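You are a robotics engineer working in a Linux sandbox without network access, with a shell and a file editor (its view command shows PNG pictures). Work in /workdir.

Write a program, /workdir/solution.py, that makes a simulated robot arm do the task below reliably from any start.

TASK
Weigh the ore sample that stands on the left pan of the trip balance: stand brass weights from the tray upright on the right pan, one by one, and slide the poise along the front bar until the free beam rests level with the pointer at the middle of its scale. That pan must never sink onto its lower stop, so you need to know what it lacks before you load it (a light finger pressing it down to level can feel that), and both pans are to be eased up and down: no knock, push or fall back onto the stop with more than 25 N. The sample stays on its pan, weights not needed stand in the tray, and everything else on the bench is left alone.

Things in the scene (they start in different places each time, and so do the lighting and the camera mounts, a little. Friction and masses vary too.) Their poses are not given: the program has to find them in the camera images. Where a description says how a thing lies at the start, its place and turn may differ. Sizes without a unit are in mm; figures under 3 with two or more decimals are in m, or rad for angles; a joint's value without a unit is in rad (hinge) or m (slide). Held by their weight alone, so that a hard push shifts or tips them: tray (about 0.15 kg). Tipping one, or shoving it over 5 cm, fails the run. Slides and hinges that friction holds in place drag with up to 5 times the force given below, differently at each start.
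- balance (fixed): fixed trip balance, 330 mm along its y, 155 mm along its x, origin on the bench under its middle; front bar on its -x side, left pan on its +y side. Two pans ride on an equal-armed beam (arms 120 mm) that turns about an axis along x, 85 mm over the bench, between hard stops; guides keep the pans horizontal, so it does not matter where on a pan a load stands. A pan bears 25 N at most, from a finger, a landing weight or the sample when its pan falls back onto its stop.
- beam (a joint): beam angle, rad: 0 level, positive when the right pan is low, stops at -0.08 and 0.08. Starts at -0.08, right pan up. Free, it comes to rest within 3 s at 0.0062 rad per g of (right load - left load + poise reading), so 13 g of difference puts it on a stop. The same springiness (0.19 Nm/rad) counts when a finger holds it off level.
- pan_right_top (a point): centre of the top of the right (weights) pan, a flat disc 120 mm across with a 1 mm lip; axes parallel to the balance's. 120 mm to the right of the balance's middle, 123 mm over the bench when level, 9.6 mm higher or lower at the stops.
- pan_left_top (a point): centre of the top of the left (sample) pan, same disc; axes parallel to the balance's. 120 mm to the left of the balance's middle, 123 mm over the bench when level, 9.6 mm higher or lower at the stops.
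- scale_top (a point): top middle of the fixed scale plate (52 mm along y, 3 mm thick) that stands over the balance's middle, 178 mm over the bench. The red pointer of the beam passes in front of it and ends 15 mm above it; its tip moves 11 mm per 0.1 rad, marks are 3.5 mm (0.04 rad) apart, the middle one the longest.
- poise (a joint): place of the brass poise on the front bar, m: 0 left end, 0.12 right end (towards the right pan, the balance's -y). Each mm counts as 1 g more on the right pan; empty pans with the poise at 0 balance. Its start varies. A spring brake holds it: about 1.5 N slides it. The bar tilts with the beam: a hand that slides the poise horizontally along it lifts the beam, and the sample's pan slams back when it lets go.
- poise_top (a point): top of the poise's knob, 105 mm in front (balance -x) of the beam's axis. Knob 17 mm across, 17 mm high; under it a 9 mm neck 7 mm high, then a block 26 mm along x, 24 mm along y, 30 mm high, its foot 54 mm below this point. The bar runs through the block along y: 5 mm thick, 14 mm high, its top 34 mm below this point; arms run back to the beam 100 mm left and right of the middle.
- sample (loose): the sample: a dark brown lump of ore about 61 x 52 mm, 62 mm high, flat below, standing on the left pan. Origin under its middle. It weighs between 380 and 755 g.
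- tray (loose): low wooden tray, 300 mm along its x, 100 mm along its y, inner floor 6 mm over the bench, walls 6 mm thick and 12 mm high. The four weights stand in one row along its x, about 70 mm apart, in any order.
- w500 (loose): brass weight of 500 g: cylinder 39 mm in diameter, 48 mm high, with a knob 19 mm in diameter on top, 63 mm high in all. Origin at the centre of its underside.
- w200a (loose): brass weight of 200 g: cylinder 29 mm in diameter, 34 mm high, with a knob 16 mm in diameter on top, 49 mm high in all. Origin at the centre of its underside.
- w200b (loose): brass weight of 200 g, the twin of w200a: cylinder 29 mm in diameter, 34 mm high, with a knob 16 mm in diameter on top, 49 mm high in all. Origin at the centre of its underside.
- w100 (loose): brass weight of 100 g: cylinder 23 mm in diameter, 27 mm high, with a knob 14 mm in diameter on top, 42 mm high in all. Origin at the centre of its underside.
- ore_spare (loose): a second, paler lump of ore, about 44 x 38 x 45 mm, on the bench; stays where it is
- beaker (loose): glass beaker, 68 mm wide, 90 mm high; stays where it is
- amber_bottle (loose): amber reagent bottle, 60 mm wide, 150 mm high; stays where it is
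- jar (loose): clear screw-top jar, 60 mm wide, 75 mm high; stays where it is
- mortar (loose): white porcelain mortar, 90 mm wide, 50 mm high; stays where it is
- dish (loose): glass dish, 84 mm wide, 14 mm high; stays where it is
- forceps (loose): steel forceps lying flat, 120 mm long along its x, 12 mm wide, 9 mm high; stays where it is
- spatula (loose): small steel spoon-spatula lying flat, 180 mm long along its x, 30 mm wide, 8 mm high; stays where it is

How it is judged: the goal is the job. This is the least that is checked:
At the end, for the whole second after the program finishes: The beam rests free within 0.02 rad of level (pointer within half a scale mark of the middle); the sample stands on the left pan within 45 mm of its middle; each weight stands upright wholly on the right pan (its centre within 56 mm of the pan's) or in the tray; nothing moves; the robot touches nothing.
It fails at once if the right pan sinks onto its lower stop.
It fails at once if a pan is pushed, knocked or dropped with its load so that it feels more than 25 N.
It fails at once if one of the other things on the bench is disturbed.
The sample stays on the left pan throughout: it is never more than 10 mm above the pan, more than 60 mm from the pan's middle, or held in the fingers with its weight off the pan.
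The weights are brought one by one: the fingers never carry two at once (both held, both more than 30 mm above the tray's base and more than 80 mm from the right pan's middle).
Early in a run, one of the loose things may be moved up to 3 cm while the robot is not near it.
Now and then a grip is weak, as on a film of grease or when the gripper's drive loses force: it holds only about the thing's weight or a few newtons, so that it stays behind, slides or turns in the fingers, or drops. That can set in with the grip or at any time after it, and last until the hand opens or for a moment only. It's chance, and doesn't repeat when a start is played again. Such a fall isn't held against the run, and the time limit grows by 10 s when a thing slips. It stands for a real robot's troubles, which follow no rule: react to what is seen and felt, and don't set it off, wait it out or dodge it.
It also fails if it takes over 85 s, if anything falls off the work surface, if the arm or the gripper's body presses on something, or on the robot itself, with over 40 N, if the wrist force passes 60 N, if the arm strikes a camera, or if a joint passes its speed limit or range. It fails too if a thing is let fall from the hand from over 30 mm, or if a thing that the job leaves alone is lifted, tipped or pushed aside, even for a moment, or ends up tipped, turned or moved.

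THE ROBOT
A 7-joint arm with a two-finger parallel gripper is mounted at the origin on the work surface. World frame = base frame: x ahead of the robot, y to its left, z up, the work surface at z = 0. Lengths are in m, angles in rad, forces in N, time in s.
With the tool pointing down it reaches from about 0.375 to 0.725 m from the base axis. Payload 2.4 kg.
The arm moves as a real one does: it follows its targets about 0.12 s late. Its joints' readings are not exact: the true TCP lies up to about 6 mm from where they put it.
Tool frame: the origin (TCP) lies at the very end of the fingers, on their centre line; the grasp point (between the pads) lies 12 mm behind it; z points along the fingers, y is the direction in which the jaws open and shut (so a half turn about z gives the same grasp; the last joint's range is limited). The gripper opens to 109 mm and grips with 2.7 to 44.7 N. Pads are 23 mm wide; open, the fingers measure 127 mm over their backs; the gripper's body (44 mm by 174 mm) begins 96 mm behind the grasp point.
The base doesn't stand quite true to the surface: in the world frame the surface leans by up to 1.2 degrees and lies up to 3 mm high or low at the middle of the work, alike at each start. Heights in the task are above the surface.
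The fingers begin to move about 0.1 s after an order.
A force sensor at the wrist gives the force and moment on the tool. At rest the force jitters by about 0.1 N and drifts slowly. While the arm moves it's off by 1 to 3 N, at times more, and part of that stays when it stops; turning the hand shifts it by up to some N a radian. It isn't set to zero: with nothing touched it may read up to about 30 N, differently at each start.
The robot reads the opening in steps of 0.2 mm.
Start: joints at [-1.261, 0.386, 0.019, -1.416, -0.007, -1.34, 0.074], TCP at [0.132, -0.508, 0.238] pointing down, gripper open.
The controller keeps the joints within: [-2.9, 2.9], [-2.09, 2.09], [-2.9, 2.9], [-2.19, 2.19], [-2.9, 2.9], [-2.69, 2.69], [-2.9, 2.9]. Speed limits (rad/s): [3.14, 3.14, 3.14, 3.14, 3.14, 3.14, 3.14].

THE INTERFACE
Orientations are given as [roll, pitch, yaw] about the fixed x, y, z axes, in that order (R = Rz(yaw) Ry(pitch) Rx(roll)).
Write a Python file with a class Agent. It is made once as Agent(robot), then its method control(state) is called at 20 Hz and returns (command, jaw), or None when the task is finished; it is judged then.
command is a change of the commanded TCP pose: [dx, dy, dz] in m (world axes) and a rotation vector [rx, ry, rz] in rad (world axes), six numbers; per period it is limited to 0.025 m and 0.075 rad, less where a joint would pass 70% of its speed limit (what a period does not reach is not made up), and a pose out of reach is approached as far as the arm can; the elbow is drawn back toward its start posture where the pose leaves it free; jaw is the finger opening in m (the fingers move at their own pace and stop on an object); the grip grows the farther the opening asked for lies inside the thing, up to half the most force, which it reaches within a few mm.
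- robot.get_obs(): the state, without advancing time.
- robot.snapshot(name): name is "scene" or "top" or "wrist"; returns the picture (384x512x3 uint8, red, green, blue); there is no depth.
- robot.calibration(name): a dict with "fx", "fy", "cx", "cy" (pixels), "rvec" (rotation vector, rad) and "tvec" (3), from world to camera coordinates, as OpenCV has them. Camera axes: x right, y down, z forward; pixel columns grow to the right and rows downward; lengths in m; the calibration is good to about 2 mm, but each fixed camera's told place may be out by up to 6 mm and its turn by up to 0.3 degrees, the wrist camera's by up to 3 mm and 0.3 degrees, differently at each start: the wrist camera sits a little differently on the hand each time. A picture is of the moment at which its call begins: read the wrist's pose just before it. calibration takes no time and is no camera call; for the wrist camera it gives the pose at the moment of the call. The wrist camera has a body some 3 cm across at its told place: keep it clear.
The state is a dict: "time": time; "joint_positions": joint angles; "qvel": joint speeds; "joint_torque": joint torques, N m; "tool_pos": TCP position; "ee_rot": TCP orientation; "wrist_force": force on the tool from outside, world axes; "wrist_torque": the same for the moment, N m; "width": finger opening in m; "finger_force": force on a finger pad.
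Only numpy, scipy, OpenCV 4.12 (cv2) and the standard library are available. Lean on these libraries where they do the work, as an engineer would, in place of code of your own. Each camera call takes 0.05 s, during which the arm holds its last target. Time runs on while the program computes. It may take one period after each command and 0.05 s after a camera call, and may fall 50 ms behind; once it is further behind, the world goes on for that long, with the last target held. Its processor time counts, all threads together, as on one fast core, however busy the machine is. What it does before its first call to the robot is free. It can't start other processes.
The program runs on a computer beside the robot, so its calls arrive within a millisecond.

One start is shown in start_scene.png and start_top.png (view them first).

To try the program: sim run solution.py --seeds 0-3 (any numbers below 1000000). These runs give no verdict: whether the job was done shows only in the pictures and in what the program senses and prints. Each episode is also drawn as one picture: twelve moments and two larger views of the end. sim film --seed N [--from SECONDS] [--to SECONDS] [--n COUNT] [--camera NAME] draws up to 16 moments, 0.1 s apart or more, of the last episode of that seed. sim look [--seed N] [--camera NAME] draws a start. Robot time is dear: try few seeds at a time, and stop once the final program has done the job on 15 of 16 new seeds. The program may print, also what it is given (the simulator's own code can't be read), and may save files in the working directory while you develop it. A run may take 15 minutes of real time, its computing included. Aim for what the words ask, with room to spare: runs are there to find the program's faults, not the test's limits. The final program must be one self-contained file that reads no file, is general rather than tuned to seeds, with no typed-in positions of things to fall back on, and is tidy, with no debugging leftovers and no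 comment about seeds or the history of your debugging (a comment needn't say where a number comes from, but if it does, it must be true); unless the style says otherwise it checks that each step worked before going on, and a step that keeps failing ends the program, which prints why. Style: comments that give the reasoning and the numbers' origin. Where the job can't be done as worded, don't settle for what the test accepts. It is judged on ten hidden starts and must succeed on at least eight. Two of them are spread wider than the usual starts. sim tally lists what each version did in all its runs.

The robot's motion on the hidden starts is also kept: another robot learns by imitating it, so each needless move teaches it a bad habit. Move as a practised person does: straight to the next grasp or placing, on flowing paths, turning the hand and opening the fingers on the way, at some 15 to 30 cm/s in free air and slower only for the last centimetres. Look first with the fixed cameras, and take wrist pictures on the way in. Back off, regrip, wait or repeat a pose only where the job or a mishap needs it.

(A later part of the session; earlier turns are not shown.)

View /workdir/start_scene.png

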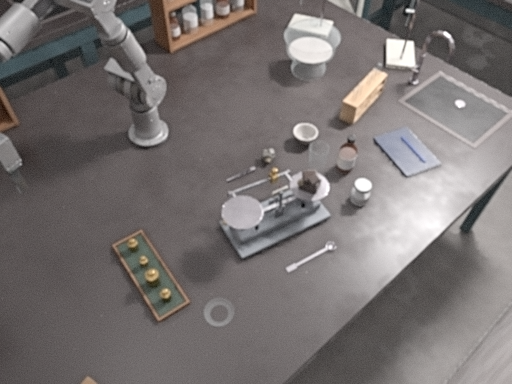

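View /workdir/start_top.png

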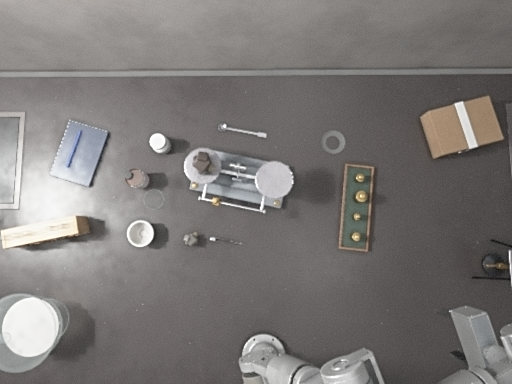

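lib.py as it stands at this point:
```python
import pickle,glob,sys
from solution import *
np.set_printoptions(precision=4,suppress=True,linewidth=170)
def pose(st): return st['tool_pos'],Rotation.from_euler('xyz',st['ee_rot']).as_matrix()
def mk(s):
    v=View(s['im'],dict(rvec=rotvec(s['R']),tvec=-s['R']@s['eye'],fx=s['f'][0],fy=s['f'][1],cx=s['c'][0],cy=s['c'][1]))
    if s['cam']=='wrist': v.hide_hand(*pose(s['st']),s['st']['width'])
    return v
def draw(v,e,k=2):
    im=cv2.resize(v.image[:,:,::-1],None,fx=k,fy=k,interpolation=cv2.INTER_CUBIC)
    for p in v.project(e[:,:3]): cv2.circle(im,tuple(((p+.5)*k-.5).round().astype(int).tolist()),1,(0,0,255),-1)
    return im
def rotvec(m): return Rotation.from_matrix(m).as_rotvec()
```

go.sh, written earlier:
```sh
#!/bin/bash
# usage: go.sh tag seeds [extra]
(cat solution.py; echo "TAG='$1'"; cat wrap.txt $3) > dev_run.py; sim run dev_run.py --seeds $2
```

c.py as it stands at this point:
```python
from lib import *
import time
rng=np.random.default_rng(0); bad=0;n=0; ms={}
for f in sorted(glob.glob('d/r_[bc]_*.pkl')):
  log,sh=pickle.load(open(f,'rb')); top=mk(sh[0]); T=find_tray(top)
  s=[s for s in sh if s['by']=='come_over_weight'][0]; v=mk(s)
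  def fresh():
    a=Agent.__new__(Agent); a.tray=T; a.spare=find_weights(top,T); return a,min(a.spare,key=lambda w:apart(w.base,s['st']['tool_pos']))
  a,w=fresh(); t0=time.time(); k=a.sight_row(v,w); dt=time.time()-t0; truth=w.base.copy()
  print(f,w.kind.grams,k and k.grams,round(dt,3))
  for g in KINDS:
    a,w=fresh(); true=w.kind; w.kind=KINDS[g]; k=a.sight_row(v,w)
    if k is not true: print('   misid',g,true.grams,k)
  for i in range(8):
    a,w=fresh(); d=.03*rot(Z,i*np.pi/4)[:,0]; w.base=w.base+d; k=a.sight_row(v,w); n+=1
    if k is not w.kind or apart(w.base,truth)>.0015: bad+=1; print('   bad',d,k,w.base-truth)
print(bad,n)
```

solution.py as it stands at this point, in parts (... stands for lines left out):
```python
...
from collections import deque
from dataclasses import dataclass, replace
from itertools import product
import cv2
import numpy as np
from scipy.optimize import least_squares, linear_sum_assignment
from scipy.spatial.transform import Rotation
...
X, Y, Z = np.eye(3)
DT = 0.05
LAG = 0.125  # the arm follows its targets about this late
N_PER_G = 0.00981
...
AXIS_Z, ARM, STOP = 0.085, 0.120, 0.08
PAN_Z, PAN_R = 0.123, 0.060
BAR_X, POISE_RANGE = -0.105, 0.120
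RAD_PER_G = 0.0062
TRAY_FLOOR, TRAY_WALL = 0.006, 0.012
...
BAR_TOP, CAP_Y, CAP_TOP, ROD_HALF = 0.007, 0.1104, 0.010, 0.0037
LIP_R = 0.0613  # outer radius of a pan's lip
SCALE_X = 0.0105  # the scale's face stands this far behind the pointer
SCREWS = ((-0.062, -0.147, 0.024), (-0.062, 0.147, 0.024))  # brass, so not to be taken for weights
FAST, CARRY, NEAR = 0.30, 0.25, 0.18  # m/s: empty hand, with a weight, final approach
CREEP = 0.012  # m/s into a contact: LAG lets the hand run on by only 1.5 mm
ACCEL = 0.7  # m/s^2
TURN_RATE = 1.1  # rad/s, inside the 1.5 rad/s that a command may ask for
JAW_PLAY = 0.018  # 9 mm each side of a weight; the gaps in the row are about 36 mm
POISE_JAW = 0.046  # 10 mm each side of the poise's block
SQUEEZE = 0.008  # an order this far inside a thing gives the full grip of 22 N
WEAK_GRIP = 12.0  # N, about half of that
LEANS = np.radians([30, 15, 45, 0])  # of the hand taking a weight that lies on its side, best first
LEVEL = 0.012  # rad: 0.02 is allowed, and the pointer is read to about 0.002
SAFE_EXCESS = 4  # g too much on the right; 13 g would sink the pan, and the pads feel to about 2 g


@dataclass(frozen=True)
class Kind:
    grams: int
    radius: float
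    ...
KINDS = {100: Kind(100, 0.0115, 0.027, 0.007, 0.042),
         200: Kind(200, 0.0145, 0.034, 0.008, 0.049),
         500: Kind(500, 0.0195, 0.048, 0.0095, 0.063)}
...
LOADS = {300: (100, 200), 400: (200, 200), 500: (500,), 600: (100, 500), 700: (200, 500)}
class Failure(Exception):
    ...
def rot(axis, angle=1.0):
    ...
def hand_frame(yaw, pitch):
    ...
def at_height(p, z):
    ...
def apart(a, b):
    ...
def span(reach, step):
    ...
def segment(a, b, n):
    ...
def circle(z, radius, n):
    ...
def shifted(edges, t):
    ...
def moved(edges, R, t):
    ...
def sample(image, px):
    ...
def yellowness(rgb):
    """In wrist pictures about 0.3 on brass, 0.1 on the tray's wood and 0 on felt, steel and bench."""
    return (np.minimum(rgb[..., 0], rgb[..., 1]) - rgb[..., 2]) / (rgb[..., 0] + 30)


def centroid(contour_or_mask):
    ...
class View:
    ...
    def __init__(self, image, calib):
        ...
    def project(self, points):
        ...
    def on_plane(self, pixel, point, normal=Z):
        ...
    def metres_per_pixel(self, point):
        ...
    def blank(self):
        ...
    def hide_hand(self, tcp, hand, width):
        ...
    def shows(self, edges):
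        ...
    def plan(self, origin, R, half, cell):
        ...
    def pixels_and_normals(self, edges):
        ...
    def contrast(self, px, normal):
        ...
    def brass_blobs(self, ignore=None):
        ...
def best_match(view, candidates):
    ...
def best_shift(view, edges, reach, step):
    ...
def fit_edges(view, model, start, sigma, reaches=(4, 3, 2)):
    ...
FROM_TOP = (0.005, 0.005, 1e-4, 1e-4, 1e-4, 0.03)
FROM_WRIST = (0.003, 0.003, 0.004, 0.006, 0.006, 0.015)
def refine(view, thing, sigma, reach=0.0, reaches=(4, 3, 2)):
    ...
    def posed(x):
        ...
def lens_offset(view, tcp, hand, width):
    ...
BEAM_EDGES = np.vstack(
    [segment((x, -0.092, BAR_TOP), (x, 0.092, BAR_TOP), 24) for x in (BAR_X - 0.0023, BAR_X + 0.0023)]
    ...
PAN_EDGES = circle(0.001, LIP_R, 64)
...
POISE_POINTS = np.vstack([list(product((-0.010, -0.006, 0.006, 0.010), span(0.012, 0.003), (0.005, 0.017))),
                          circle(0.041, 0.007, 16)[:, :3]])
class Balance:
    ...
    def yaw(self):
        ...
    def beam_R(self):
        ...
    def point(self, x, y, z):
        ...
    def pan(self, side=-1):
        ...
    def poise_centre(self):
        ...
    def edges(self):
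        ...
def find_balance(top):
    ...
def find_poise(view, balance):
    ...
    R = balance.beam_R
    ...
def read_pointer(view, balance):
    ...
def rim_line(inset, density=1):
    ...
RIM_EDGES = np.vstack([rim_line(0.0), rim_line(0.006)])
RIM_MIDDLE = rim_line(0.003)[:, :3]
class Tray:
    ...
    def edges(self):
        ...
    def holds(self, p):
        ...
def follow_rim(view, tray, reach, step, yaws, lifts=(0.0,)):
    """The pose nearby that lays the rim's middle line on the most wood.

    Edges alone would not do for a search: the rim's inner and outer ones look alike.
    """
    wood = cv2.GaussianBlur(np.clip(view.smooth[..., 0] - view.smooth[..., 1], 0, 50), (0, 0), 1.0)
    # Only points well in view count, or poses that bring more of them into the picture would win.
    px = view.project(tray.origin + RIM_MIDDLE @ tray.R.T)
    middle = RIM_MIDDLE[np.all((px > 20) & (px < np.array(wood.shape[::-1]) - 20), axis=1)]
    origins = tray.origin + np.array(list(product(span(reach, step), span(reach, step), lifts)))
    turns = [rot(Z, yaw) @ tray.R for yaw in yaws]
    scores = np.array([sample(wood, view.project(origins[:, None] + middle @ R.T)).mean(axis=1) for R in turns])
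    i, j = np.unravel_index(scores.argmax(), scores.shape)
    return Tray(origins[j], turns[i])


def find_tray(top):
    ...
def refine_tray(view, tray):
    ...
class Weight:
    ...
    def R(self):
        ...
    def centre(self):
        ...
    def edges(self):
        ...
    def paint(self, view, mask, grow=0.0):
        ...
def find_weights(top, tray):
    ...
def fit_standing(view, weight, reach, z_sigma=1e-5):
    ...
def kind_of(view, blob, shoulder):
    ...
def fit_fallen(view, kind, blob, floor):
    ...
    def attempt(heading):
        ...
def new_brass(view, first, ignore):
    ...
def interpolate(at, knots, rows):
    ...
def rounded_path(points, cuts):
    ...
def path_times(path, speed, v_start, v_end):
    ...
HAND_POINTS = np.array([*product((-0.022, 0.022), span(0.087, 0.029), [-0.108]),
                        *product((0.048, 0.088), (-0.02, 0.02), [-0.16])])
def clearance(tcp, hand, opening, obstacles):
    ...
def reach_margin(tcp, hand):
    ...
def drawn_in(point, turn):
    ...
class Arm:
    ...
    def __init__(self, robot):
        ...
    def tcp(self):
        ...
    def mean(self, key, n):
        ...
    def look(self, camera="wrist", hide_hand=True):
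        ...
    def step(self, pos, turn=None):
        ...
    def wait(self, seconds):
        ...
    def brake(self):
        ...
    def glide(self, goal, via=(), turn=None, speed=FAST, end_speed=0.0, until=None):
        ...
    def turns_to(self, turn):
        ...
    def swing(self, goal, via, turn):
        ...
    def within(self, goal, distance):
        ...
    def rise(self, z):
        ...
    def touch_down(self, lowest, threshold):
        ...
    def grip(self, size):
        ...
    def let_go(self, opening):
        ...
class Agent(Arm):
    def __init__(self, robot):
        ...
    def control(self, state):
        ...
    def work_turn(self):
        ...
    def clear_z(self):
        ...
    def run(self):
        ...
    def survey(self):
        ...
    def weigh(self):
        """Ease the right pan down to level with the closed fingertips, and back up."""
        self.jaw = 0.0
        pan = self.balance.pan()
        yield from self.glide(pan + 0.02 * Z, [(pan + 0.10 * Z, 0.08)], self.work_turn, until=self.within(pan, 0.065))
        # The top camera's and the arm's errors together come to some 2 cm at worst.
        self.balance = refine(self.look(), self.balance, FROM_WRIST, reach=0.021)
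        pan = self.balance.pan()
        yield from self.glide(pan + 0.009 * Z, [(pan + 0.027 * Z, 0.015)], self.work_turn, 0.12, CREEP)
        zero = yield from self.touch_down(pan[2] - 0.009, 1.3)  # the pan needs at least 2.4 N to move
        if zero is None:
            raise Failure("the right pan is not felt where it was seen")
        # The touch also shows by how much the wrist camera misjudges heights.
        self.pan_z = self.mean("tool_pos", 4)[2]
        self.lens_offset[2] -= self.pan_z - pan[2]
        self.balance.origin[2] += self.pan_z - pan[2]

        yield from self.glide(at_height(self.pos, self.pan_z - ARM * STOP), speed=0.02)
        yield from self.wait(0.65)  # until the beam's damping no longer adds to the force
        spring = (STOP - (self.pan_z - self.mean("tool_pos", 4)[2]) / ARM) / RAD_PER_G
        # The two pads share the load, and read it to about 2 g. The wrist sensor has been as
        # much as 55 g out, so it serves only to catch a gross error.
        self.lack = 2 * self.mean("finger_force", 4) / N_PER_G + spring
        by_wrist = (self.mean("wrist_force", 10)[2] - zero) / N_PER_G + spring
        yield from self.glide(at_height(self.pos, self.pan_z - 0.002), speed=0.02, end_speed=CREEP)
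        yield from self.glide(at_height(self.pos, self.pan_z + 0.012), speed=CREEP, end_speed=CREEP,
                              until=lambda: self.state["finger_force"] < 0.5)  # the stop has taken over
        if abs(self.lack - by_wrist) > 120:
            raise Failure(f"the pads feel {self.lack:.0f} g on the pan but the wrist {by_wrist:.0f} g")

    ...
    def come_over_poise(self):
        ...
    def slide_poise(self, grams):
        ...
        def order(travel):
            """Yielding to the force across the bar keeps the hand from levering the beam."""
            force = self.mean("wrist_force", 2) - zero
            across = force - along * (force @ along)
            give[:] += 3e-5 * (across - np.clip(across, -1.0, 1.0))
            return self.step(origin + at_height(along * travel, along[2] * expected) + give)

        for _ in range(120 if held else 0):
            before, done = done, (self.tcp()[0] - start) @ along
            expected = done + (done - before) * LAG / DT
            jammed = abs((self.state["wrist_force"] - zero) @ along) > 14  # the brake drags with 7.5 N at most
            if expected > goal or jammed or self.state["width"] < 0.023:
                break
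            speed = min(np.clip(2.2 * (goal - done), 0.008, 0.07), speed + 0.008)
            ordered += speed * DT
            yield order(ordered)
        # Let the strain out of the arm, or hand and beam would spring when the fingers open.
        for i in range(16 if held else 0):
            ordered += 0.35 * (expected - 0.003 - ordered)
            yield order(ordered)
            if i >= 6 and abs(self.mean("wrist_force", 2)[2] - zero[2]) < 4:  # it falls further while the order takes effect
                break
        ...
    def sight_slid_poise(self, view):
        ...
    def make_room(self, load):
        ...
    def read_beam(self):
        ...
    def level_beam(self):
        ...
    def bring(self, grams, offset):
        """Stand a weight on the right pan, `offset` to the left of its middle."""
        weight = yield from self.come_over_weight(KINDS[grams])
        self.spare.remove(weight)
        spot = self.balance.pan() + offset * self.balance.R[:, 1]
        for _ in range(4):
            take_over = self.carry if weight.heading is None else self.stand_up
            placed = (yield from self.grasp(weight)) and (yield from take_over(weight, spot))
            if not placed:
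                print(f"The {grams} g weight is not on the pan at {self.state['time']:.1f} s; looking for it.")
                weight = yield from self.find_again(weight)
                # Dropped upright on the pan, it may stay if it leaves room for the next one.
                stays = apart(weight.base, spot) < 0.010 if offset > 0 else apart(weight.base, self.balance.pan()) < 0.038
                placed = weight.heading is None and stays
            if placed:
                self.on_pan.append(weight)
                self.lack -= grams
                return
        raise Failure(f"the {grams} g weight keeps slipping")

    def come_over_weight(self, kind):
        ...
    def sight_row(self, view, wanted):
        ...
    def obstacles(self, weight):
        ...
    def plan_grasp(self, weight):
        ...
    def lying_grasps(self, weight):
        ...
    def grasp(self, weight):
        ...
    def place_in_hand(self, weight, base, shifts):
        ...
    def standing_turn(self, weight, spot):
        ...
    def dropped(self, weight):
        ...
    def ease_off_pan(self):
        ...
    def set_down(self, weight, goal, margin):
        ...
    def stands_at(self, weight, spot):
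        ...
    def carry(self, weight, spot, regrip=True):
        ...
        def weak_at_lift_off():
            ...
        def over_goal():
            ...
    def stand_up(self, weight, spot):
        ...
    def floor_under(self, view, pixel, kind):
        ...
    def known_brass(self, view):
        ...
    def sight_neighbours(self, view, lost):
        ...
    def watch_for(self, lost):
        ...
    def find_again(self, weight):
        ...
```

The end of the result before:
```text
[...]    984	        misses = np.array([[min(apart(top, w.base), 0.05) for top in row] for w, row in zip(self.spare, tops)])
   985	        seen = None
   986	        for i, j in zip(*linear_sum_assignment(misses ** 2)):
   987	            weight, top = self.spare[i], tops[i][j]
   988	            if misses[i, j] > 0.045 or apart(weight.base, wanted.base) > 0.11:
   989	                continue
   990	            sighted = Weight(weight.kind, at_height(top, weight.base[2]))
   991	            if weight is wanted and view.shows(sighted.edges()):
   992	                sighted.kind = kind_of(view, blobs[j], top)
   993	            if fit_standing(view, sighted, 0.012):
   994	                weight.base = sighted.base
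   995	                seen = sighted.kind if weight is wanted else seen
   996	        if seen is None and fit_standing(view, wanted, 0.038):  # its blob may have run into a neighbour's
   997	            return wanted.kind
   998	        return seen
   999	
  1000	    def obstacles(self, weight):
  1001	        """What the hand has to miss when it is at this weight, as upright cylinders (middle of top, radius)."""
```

```bash
cd /workdir && cat > c2.py <<'E'
from lib import *
f=glob.glob('d/r_b_0352*')[0]
log,sh=pickle.load(open(f,'rb')); top=mk(sh[0]); T=find_tray(top)
s=[s for s in sh if s['by']=='come_over_weight'][0]; v=mk(s)
sp=find_weights(top,T); T2=refine_tray(v,T)
print(T.origin,T2.origin,s['st']['tool_pos'])
for w in sp: print(w.kind.grams,(T2.origin+T2.R@T.R.T@(w.base-T.origin)).round(3))
for b in v.brass_blobs():
    p=v.on_plane(centroid(b),.045*Z); print(cv2.contourArea(b),p.round(3),kind_of(v,b,p).grams)
E
python3 c2.py; python3 c.py
```

```text
[ 0.4735 -0.3785  0.    ] [ 0.4401 -0.3827  0.0041] [ 0.5846 -0.3538  0.1551]
100 [ 0.337 -0.396  0.01 ]
200 [ 0.407 -0.392  0.01 ]
200 [ 0.476 -0.378  0.01 ]
500 [ 0.548 -0.368  0.01 ]
2100.0 [ 0.579 -0.358  0.045] 500
1171.0 [ 0.51  -0.375  0.045] 200
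1485.0 [ 0.444 -0.389  0.045] 200
570.5 [ 0.388 -0.395  0.045] 100
d/r_b_0028.pkl 200 200 0.057
d/r_b_0113.pkl 500 500 0.076
d/r_b_0175.pkl 100 100 0.069
d/r_b_0352.pkl 500 500 0.082
   bad [-0.0212  0.0212  0.    ] Kind(grams=200, radius=0.0145, shoulder=0.034, knob_radius=0.008, height=0.049) [-0.0714 -0.0138  0.    ]
   bad [-0.03  0.    0.  ] Kind(grams=200, radius=0.0145, shoulder=0.034, knob_radius=0.008, height=0.049) [-0.0714 -0.0138  0.    ]
   bad [-0.0212 -0.0212  0.    ] Kind(grams=200, radius=0.0145, shoulder=0.034, knob_radius=0.008, height=0.049) [-0.0714 -0.0138  0.    ]
   bad [-0.   -0.03  0.  ] Kind(grams=200, radius=0.0145, shoulder=0.034, knob_radius=0.008, height=0.049) [-0.0714 -0.0138  0.    ]
d/r_b_0395.pkl 500 500 0.054
d/r_b_0874.pkl 100 100 0.076
d/r_c_0013.pkl 200 200 0.107
d/r_c_0182.pkl 500 500 0.092
d/r_c_0208.pkl 500 500 0.085
d/r_c_0248.pkl 200 200 0.047
d/r_c_0298.pkl 100 100 0.05
d/r_c_0391.pkl 500 500 0.075
d/r_c_0482.pkl 200 200 0.06
d/r_c_0584.pkl 500 500 0.062
4 112
```

```bash
cd /workdir && cat >> c2.py <<'E'
im=v.image.copy()
for t,c in((T,(255,0,0)),(T2,(0,0,255))):
    for p in v.project(t.edges()[:,:3]): cv2.circle(im,tuple(int(x) for x in p),2,c,-1)
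cv2.imwrite('o.png',cv2.resize(im[...,::-1],None,fx=2,fy=2))
for f in sorted(glob.glob('d/r_[b-e]_*.pkl')):
  log,sh=pickle.load(open(f,'rb')); top=mk(sh[0]); T=find_tray(top)
  for s in [s for s in sh if s['by']=='come_over_weight']:
    print(f,(T.R.T@(refine_tray(mk(s),T).origin-T.origin)*1e3).round(0))
E
python3 c2.py
```

View /workdir/o.png

```text
[ 0.4735 -0.3785  0.    ] [ 0.4401 -0.3827  0.0041] [ 0.5846 -0.3538  0.1551]
100 [ 0.337 -0.396  0.01 ]
200 [ 0.407 -0.392  0.01 ]
200 [ 0.476 -0.378  0.01 ]
500 [ 0.548 -0.368  0.01 ]
2100.0 [ 0.579 -0.358  0.045] 500
1171.0 [ 0.51  -0.375  0.045] 200
1485.0 [ 0.444 -0.389  0.045] 200
570.5 [ 0.388 -0.395  0.045] 100
d/r_b_0028.pkl [-5. -1.  6.]
d/r_b_0028.pkl [-5. -1.  5.]
d/r_b_0113.pkl [  6. -12.   5.]
d/r_b_0175.pkl [ 3. -5.  2.]
d/r_b_0175.pkl [ 3. -4.  2.]
d/r_b_0352.pkl [-34.   2.   4.]
d/r_b_0395.pkl [ 3. -3.  2.]
d/r_b_0874.pkl [ 5. -9.  5.]
d/r_c_0013.pkl [1. 3. 6.]
d/r_c_0013.pkl [1. 2. 6.]
d/r_c_0182.pkl [-10.  -9.   6.]
d/r_c_0208.pkl [-1. -2.  2.]
d/r_c_0248.pkl [-0. -8.  3.]
d/r_c_0248.pkl [ -0. -10.   4.]
d/r_c_0298.pkl [  2. -10.   3.]
d/r_c_0298.pkl [  3. -11.   2.]
d/r_c_0391.pkl [-8. -6.  6.]
d/r_c_0482.pkl [ 1. -8.  6.]
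d/r_c_0482.pkl [ 1. -9.  6.]
d/r_c_0584.pkl [ 4. -2.  6.]
d/r_d_0013.pkl [1. 3. 6.]
d/r_d_0013.pkl [1. 2. 6.]
d/r_d_0182.pkl [-11.  -9.   6.]
d/r_d_0391.pkl [-8. -6.  6.]
d/r_d_0584.pkl [ 4. -2.  6.]
d/r_e_0013.pkl [1. 3. 6.]
d/r_e_0013.pkl [1. 2. 6.]
d/r_e_0182.pkl [-11.  -9.   6.]
d/r_e_0248.pkl [-0. -8.  4.]
d/r_e_0298.pkl [  2. -10.   3.]
d/r_e_0298.pkl [  3. -11.   2.]
d/r_e_0391.pkl [-8. -6.  6.]
d/r_e_0584.pkl [ 4. -2.  6.]
```

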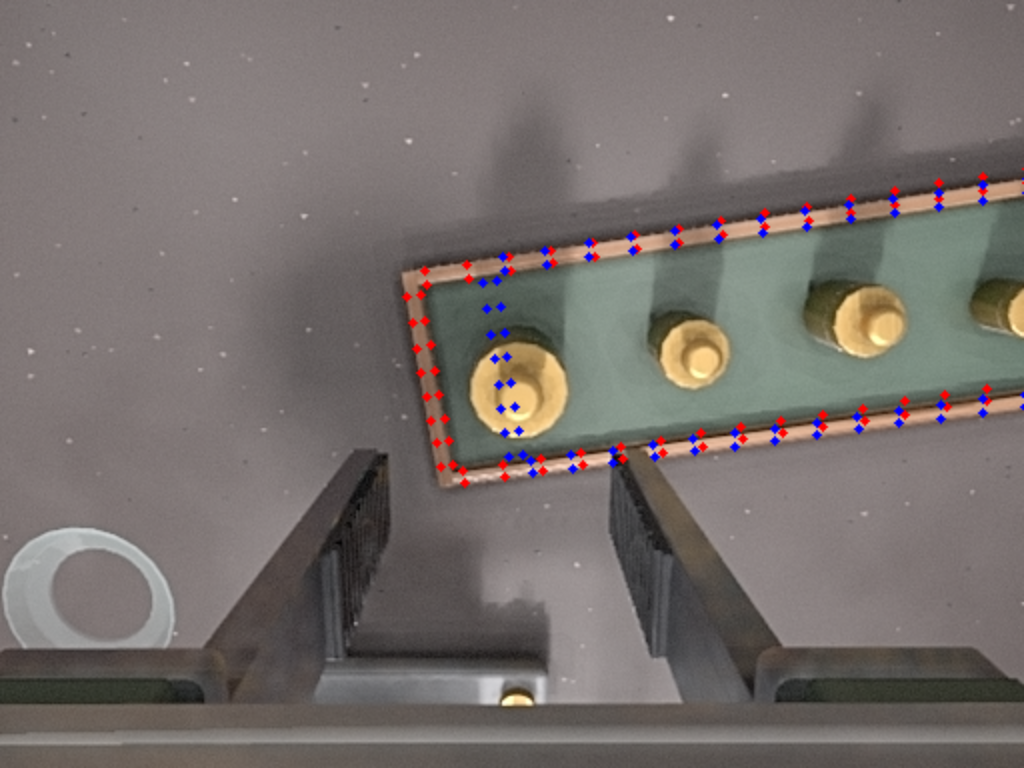

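```bash
cd /workdir && cp solution.py v3.py && python3 - <<'E'
s=open('solution.py').read()
old='''    wood = cv2.GaussianBlur(np.clip(view.smooth[..., 0] - view.smooth[..., 1], 0, 50), (0, 0), 1.0)
'''
new='''    wood = np.clip(view.smooth[..., 0] - view.smooth[..., 1], 0, 50)
    wood[yellowness(view.smooth) > 0.2] = 0  # brass is reddish too, and could pass for an end wall
    wood = cv2.GaussianBlur(wood, (0, 0), 1.0)
'''
assert old in s
open('solution.py','w').write(s.replace(old,new))
E
python3 c2.py | tail -33; python3 c.py | tail -3
cat > c3.py <<'E'
from lib import *
import v3, pickle
cal=None
for f in sorted(glob.glob('d/r_[bc]_*.pkl')):
  log,sh=pickle.load(open(f,'rb')); top=mk(sh[0]); a=find_tray(top); b=v3.find_tray(top); print((1e3*(a.origin-b.origin)).round(1),end=' ')
  # tray nudge test
  s=[s for s in sh if s['by']=='come_over_weight'][0]; v=mk(s); T=refine_tray(v,a); e=[]
  for i in range(8):
    try: e.append(round(1e3*apart(refine_tray(v,Tray(a.origin+.03*rot(Z,i*np.pi/4)[:,0],a.R)).origin,T.origin)))
    except Failure: e.append(-1)
  print(e)
E
python3 c3.py
```

```text
d/r_b_0028.pkl [-5. -1.  6.]
d/r_b_0028.pkl [-5. -1.  5.]
d/r_b_0113.pkl [  6. -12.   5.]
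d/r_b_0175.pkl [ 3. -5.  2.]
d/r_b_0175.pkl [ 3. -4.  2.]
d/r_b_0352.pkl [1. 1. 5.]
d/r_b_0395.pkl [ 3. -3.  2.]
d/r_b_0874.pkl [ 5. -9.  5.]
d/r_c_0013.pkl [1. 3. 6.]
d/r_c_0013.pkl [1. 2. 6.]
d/r_c_0182.pkl [-10.  -9.   6.]
d/r_c_0208.pkl [-1. -2.  2.]
d/r_c_0248.pkl [-0. -8.  3.]
d/r_c_0248.pkl [ -0. -10.   4.]
d/r_c_0298.pkl [  2. -10.   3.]
d/r_c_0298.pkl [  3. -11.   2.]
d/r_c_0391.pkl [-8. -6.  6.]
d/r_c_0482.pkl [ 1. -8.  6.]
d/r_c_0482.pkl [ 1. -9.  6.]
d/r_c_0584.pkl [ 4. -2.  6.]
d/r_d_0013.pkl [1. 3. 6.]
d/r_d_0013.pkl [1. 2. 6.]
d/r_d_0182.pkl [-11.  -9.   6.]
d/r_d_0391.pkl [-8. -6.  6.]
d/r_d_0584.pkl [ 4. -2.  6.]
d/r_e_0013.pkl [1. 3. 6.]
d/r_e_0013.pkl [1. 2. 6.]
d/r_e_0182.pkl [-11.  -9.   6.]
d/r_e_0248.pkl [-0. -8.  4.]
d/r_e_0298.pkl [  2. -10.   3.]
d/r_e_0298.pkl [  3. -11.   2.]
d/r_e_0391.pkl [-8. -6.  6.]
d/r_e_0584.pkl [ 4. -2.  6.]
d/r_c_0482.pkl 200 200 0.047
d/r_c_0584.pkl 500 500 0.054
0 112
[0. 0. 0.] [0, 0, 0, 0, 0, 0, 0, 0]
[0. 0. 0.] [0, 0, 0, 0, 0, 0, 0, 0]
[0. 0. 0.] [0, 0, 0, 0, 0, 0, 0, 0]
[0. 0. 0.] [0, 0, 0, 0, 0, 0, 0, 0]
[0. 0. 0.] [0, 0, 0, 0, 0, 0, 0, 0]
[0. 0. 0.] [0, 0, 0, 0, 0, 0, 0, 0]
[0. 0. 0.] [0, 0, 0, 0, 0, 0, 0, 0]
[0. 0. 0.] [0, 0, 0, 0, 0, 0, 0, 0]
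[0. 0. 0.] [0, 0, 0, 0, 0, 0, 0, 0]
[0. 0. 0.] [0, 0, 0, 0, 0, 0, 0, 0]
[0. 0. 0.] [0, 0, 0, 0, 0, 0, 0, 0]
[0. 0. 0.] [0, 0, 0, 0, 0, 0, 0, 0]
[0. 0. 0.] [0, 0, 0, 0, 0, 0, 0, 0]
[0. 0. 0.] [0, 0, 0, 0, 0, 0, 0, 0]
```

```bash
cd /workdir && cat > c4.py <<'E'
from lib import *
for f in sorted(glob.glob('d/r_[bc]_*.pkl')):
  log,sh=pickle.load(open(f,'rb')); top=mk(sh[0]); a=find_tray(top)
  s=[s for s in sh if s['by']=='come_over_weight'][0]; v=mk(s); T=refine_tray(v,a)
  out=[]
  for vv,t in((top,a),(v,T)):
    px=vv.project(t.origin+RIM_MIDDLE@t.R.T); px=px[np.all((px>5)&(px<[505,315]),axis=1)]
    out.append(np.percentile(yellowness(sample(vv.smooth,px[None])),[50,90]).round(2))
  print(out)
E
python3 c4.py
cat drop.txt > drop2.txt; cat >> drop2.txt <<'E'
_A4=Agent
class Agent(_A4):
    blind=True
    def watch_for(s,k):
        r=yield from super().watch_for(k)
        if s.blind:
            s.blind=False
            views = {c: s.look(c) for c in s.first_views}
            print('  BLIND',[new_brass(v,s.first_views[c],s.known_brass(v)) for c,v in views.items()])
            return None
        return r
E
./go.sh g 10 drop2.txt
```

```text
[array([0.08, 0.08]), array([0.15, 0.16])]
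[array([0.07, 0.07]), array([0.12, 0.12])]
[array([0.07, 0.07]), array([0.12, 0.13])]
[array([0.07, 0.08]), array([0.11, 0.12])]
[array([0.07, 0.08]), array([0.15, 0.16])]
[array([0.07, 0.07]), array([0.12, 0.12])]
[array([0.07, 0.07]), array([0.12, 0.13])]
[array([0.06, 0.07]), array([0.12, 0.13])]
[array([0.06, 0.07]), array([0.11, 0.12])]
[array([0.07, 0.07]), array([0.13, 0.14])]
[array([0.07, 0.07]), array([0.14, 0.15])]
[array([0.08, 0.08]), array([0.13, 0.13])]
[array([0.07, 0.08]), array([0.11, 0.12])]
[array([0.08, 0.09]), array([0.14, 0.15])]
seed 10: ran (19.4 s)
  peaks (forces smoothed over 0.04 s; joint_speed as a share of its limit): {'wrist_N': 6.01, 'joint_speed': 0.29}
  printed:
      touch 11.7 above lowest True
    The sample feels like 439 g; loading 400 g.
      slide -64.3 from 103.2 t=7.3
      poise 38.6 lack 401.2 angle -0.0800
      inhand [-1.  0.  4.]
      DROP 0.7 [ 0.628 -0.327  0.116]
    The 200 g weight is not on the pan at 15.8 s; looking for it.
      watch (array([ 0.696 , -0.3229,  0.0157]), np.float64(0.15707963267948966)) 16.6
      BLIND [(np.float32(0.02965344), array([ 0.1  , -0.732,  0.02 ])), (np.float32(0.18976754), array([ 0.716, -0.308,  0.02 ]))]
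      watch (array([ 0.6961, -0.3228,  0.0157]), np.float64(0.15707963267948966)) 18.1
    Stopped at 18.1 s: the hand cannot get at the 200 g weight.
    d/r_g_0248.pkl lens [ 1.3  1.4 -3.3]
seed 10 drawn, picture: /workdir/pics/film_38_10.png
1 run
```

View /workdir/pics/film_38_10.png

```bash
cd /workdir && python3 - <<'E'
from lib import *
log,sh=pickle.load(open('d/r_g_0248.pkl','rb')); top=mk(sh[0])
a=Agent.__new__(Agent); a.tray=find_tray(top); a.tray.origin[2]=.004
w=Weight(KINDS[200],np.array([ 0.6961, -0.3228,  0.0157]),.157)
for lean in np.radians([30,15,0,-15,-30]):
    g=at_height(w.base+w.R[:,2]*.017,.008); print(np.degrees(lean),[round(reach_margin(g+z*Z,hand_frame(.157,lean)),3) for z in (0,.06)])
print(len(a.lying_grasps(w)),a.tray.origin)
E
```

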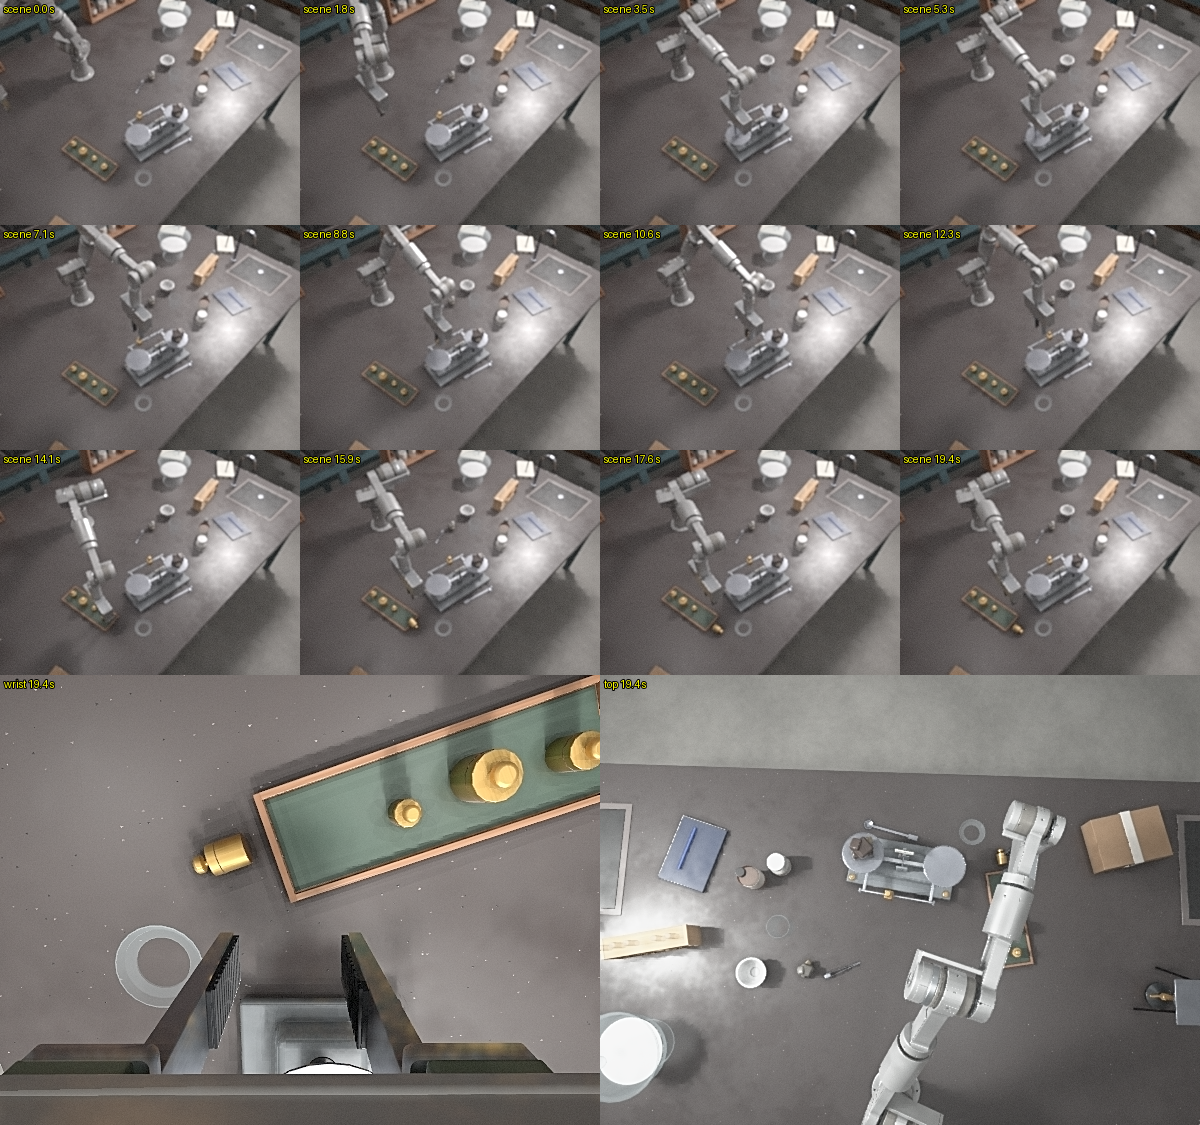

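```text
29.999999999999996 [np.float64(-0.127), np.float64(-0.134)]
14.999999999999998 [np.float64(-0.061), np.float64(-0.07)]
0.0 [np.float64(0.01), np.float64(-0.001)]
-14.999999999999998 [np.float64(0.081), np.float64(0.069)]
-29.999999999999996 [np.float64(0.146), np.float64(0.137)]
0 [ 0.525  -0.3335  0.004 ]
```

```bash
cd /workdir && python3 - <<'E'
s=open('solution.py').read()
def r(a,b):
    global s
    assert s.count(a)==1,a
    s=s.replace(a,b)
r('''    wood[yellowness(view.smooth) > 0.2] = 0  # brass is reddish too, and could pass for an end wall
''','''    wood[yellowness(view.smooth) > 0.22] = 0  # brass is reddish too, and could pass for an end wall
''')
r('about 0.3 on brass, 0.1 on the tray\'s wood and 0 on felt, steel and bench.','about 0.3 on brass, 0.13 on the tray\'s wood and 0 on felt, steel and bench.')
r('''        # The two pads share the load, and read it to about 2 g. The wrist sensor has been as
        # much as 55 g out, so it serves only to catch a gross error.''','''        # The two pads share the load, and read it to within 4 g. The wrist sensor's zero can
        # shift by over 50 g in a move, so it serves only to catch a gross error.''')
r('and the pads feel to about 2 g','and the pads may be 4 g out')
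r('''            if i >= 6 and abs(self.mean("wrist_force", 2)[2] - zero[2]) < 4:  # it falls further while the order takes effect
''','''            # 4 N is low enough, since the force falls further while the order takes effect.
            if i >= 6 and abs(self.mean("wrist_force", 2)[2] - zero[2]) < 4:
''')
r('''                stays = apart(weight.base, spot) < 0.010 if offset > 0 else apart(weight.base, self.balance.pan()) < 0.038
                placed = weight.heading is None and stays
''','''                centre, play = (spot, 0.010) if offset > 0 else (self.balance.pan(), 0.038)
                placed = weight.heading is None and apart(weight.base, centre) < play
''')
open('solution.py','w').write(s)
E
awk 'length>120{print FILENAME": "FNR}' solution.py; python3 -m pyflakes solution.py 2>&1 | head; python3 c.py | tail -1; python3 c2.py | grep 0352; sim run solution.py --seeds 100-103
```

```text
0 112
d/r_b_0352.pkl [1. 1. 5.]
seed 100: ran (33.65 s)
  peaks (forces smoothed over 0.04 s; joint_speed as a share of its limit): {'wrist_N': 8.52, 'joint_speed': 0.33}
  printed:
    The sample feels like 614 g; loading 600 g.
    The beam rests at +0.003 rad with 600 g and the poise at 16.4 g.
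seed 101: ran (29.68 s, 0.13 s of it while the program computed)
  peaks (forces smoothed over 0.04 s; joint_speed as a share of its limit): {'wrist_N': 12.72, 'joint_speed': 0.25}
  printed:
    The sample feels like 473 g; loading 400 g.
    The beam rests at -0.001 rad with 400 g and the poise at 72.0 g.
seed 102: ran (26.5 s, 0.05 s of it while the program computed)
  peaks (forces smoothed over 0.04 s; joint_speed as a share of its limit): {'wrist_N': 8.6, 'joint_speed': 0.32}
  printed:
    The sample feels like 584 g; loading 500 g.
    The beam rests at +0.001 rad with 500 g and the poise at 82.1 g.
seed 103: ran (28.93 s, 0.08 s of it while the program computed)
  peaks (forces smoothed over 0.04 s; joint_speed as a share of its limit): {'wrist_N': 6.99, 'joint_speed': 0.25}
  printed:
    The sample feels like 615 g; loading 600 g.
    The beam rests at +0.008 rad with 600 g and the poise at 14.8 g.
seed 100 drawn, picture: /workdir/pics/film_42_100.png
seed 101 drawn, picture: /workdir/pics/film_42_101.png
seed 102 drawn, picture: /workdir/pics/film_42_102.png
seed 103 drawn, picture: /workdir/pics/film_42_103.png
4 run
```

View /workdir/pics/film_42_101.png

```bash
cd /workdir && sim run solution.py --seeds 104-109
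```

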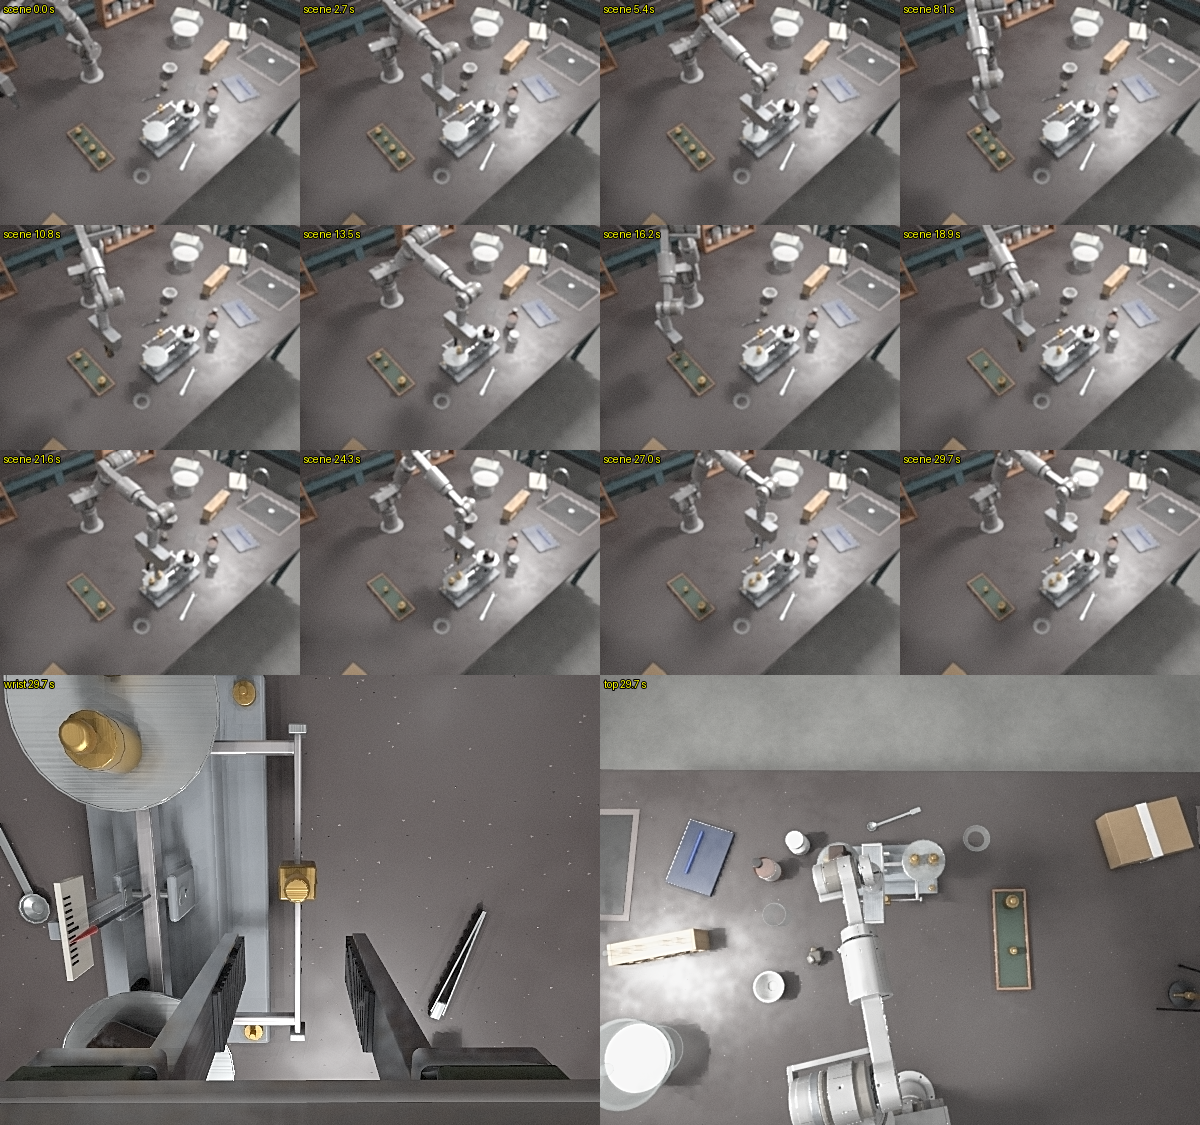

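```text
seed 104: ran (26.85 s, 0.05 s of it while the program computed)
  peaks (forces smoothed over 0.04 s; joint_speed as a share of its limit): {'wrist_N': 10.28, 'joint_speed': 0.32}
  printed:
    The sample feels like 708 g; loading 600 g.
    The beam rests at -0.006 rad with 600 g and the poise at 106.0 g.
seed 105: ran (21.95 s)
  peaks (forces smoothed over 0.04 s; joint_speed as a share of its limit): {'wrist_N': 7.2, 'joint_speed': 0.27}
  printed:
    The sample feels like 511 g; loading 500 g.
    The beam rests at +0.000 rad with 500 g and the poise at 12.3 g.
seed 106: ran (21.1 s, 0.05 s of it while the program computed)
  peaks (forces smoothed over 0.04 s; joint_speed as a share of its limit): {'wrist_N': 6.43, 'joint_speed': 0.28}
  printed:
    The sample feels like 527 g; loading 500 g.
    Stopped at 19.8 s: the pointer cannot be read at rest.
seed 107: ran (34.18 s, 0.08 s of it while the program computed)
  peaks (forces smoothed over 0.04 s; joint_speed as a share of its limit): {'wrist_N': 8.43, 'joint_speed': 0.26}
  printed:
    The sample feels like 421 g; loading 400 g.
    The beam rests at -0.000 rad with 400 g and the poise at 28.7 g.
seed 108: ran (27.55 s)
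  peaks (forces smoothed over 0.04 s; joint_speed as a share of its limit): {'wrist_N': 7.26, 'joint_speed': 0.29}
  printed:
    The sample feels like 689 g; loading 600 g.
    The beam rests at +0.004 rad with 600 g and the poise at 88.2 g.
seed 109: ran (26.05 s, 0.05 s of it while the program computed)
  peaks (forces smoothed over 0.04 s; joint_speed as a share of its limit): {'wrist_N': 12.98, 'joint_speed': 0.29}
  printed:
    The sample feels like 501 g; loading 400 g.
    The beam rests at -0.003 rad with 400 g and the poise at 99.2 g.
seed 104 drawn, picture: /workdir/pics/film_48_104.png
seed 105 drawn, picture: /workdir/pics/film_48_105.png
seed 106 drawn, picture: /workdir/pics/film_48_106.png
seed 107 drawn, picture: /workdir/pics/film_48_107.png
seed 108 drawn, picture: /workdir/pics/film_48_108.png
seed 109 drawn, picture: /workdir/pics/film_48_109.png
6 run
```

View /workdir/pics/film_48_106.png

```bash
cd /workdir && ./go.sh h 106-107 dbg.txt; cat show.py
```

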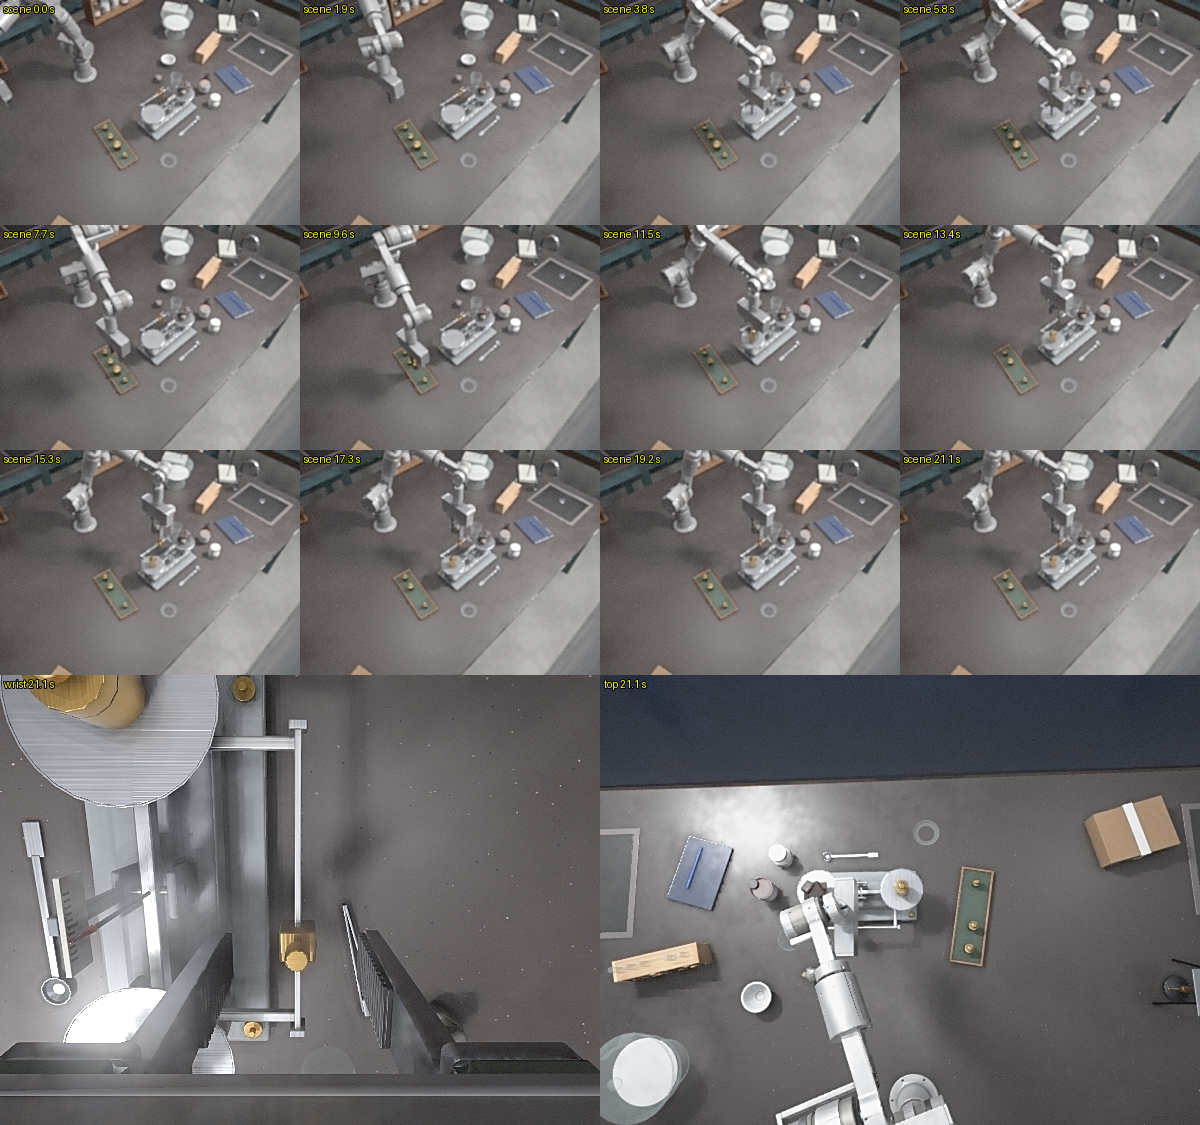

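```text
seed 106: ran (21.05 s)
  peaks (forces smoothed over 0.04 s; joint_speed as a share of its limit): {'wrist_N': 6.42, 'joint_speed': 0.28}
  printed:
      touch 11.2 above lowest True
    The sample feels like 527 g; loading 500 g.
      inhand [-1.  0.  2.]
      inhand [0.  0.  0.5]
      touch 11.1 above lowest True
    Stopped at 19.7 s: the pointer cannot be read at rest.
    d/r_h_0074.pkl lens [-1.9 -0.9 -0.8]
seed 107: ran (34.65 s)
  peaks (forces smoothed over 0.04 s; joint_speed as a share of its limit): {'wrist_N': 8.49, 'joint_speed': 0.26}
  printed:
      touch 11.4 above lowest True
    The sample feels like 421 g; loading 400 g.
      slide -98.8 from 120.5 t=7.6
      poise 22.4 lack 400.3 angle -0.0800
      inhand [ 1.  0. -3.]
      inhand [0.  0.  0.5]
      touch 10.2 above lowest True
      inhand [ 0.5  0.  -2. ]
      inhand [0. 0. 1.]
      touch 10.3 above lowest True
      poise 22.6 lack 0.0 angle -0.0409
      slide 6.7 from 22.6 t=27.1
      poise 28.9 lack 0.5 angle 0.0021
    The beam rests at +0.001 rad with 400 g and the poise at 28.9 g.
    d/r_h_0047.pkl lens [-0.8 -1.3 -2.8]
seed 106 drawn, picture: /workdir/pics/film_50_106.png
seed 107 drawn, picture: /workdir/pics/film_50_107.png
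2 run
import pickle,sys,cv2,numpy as np
from plot import plot
log,sh=pickle.load(open(sys.argv[1],'rb'))
A=lambda k:np.array([l[k] for l in log]); t=A('time')
m=(t>=float(sys.argv[2]))&(t<=float(sys.argv[3])) if len(sys.argv)>3 else t>=0
P=A('tool_pos'); v=np.r_[0,np.linalg.norm(np.diff(P,axis=0),axis=1)/np.diff(t)]
plot(t[m],[('z',np.c_[A('cmd')[m,2],P[m,2]]),('speed',v[m]),('f',A('wrist_force')[m]-A('wrist_force')[m][0]),('w',np.c_[A('width'),A('jaw')][m]),('ff',A('finger_force')[m]),('err',np.clip(A('cmd')-P,-.005,.005)[m])],'g.png',W=1900,H=210)
last=None
for l in log:
    if l['tag']!=last: print('%.2f %s'%(l['time'],l['tag']),end='; '); last=l['tag']
ims=[];pb=None
for s in sh:
    if s['cam']=='wrist' and not (s['by']==pb=='resting_angle') and t[m][0]<=s['st']['time']<=t[m][-1]:
        im=s['im'][:,:,::-1].copy(); cv2.putText(im,'%.1f %s'%(s['st']['time'],s['by']),(5,15),0,.5,(0,255,255)); ims.append(im)
    pb=s['by']
ims=ims[:16]
while len(ims)%4: ims.append(ims[0]*0)
if ims: cv2.imwrite('m.png',np.vstack([np.hstack(ims[i:i+4]) for i in range(0,len(ims),4)]))
```

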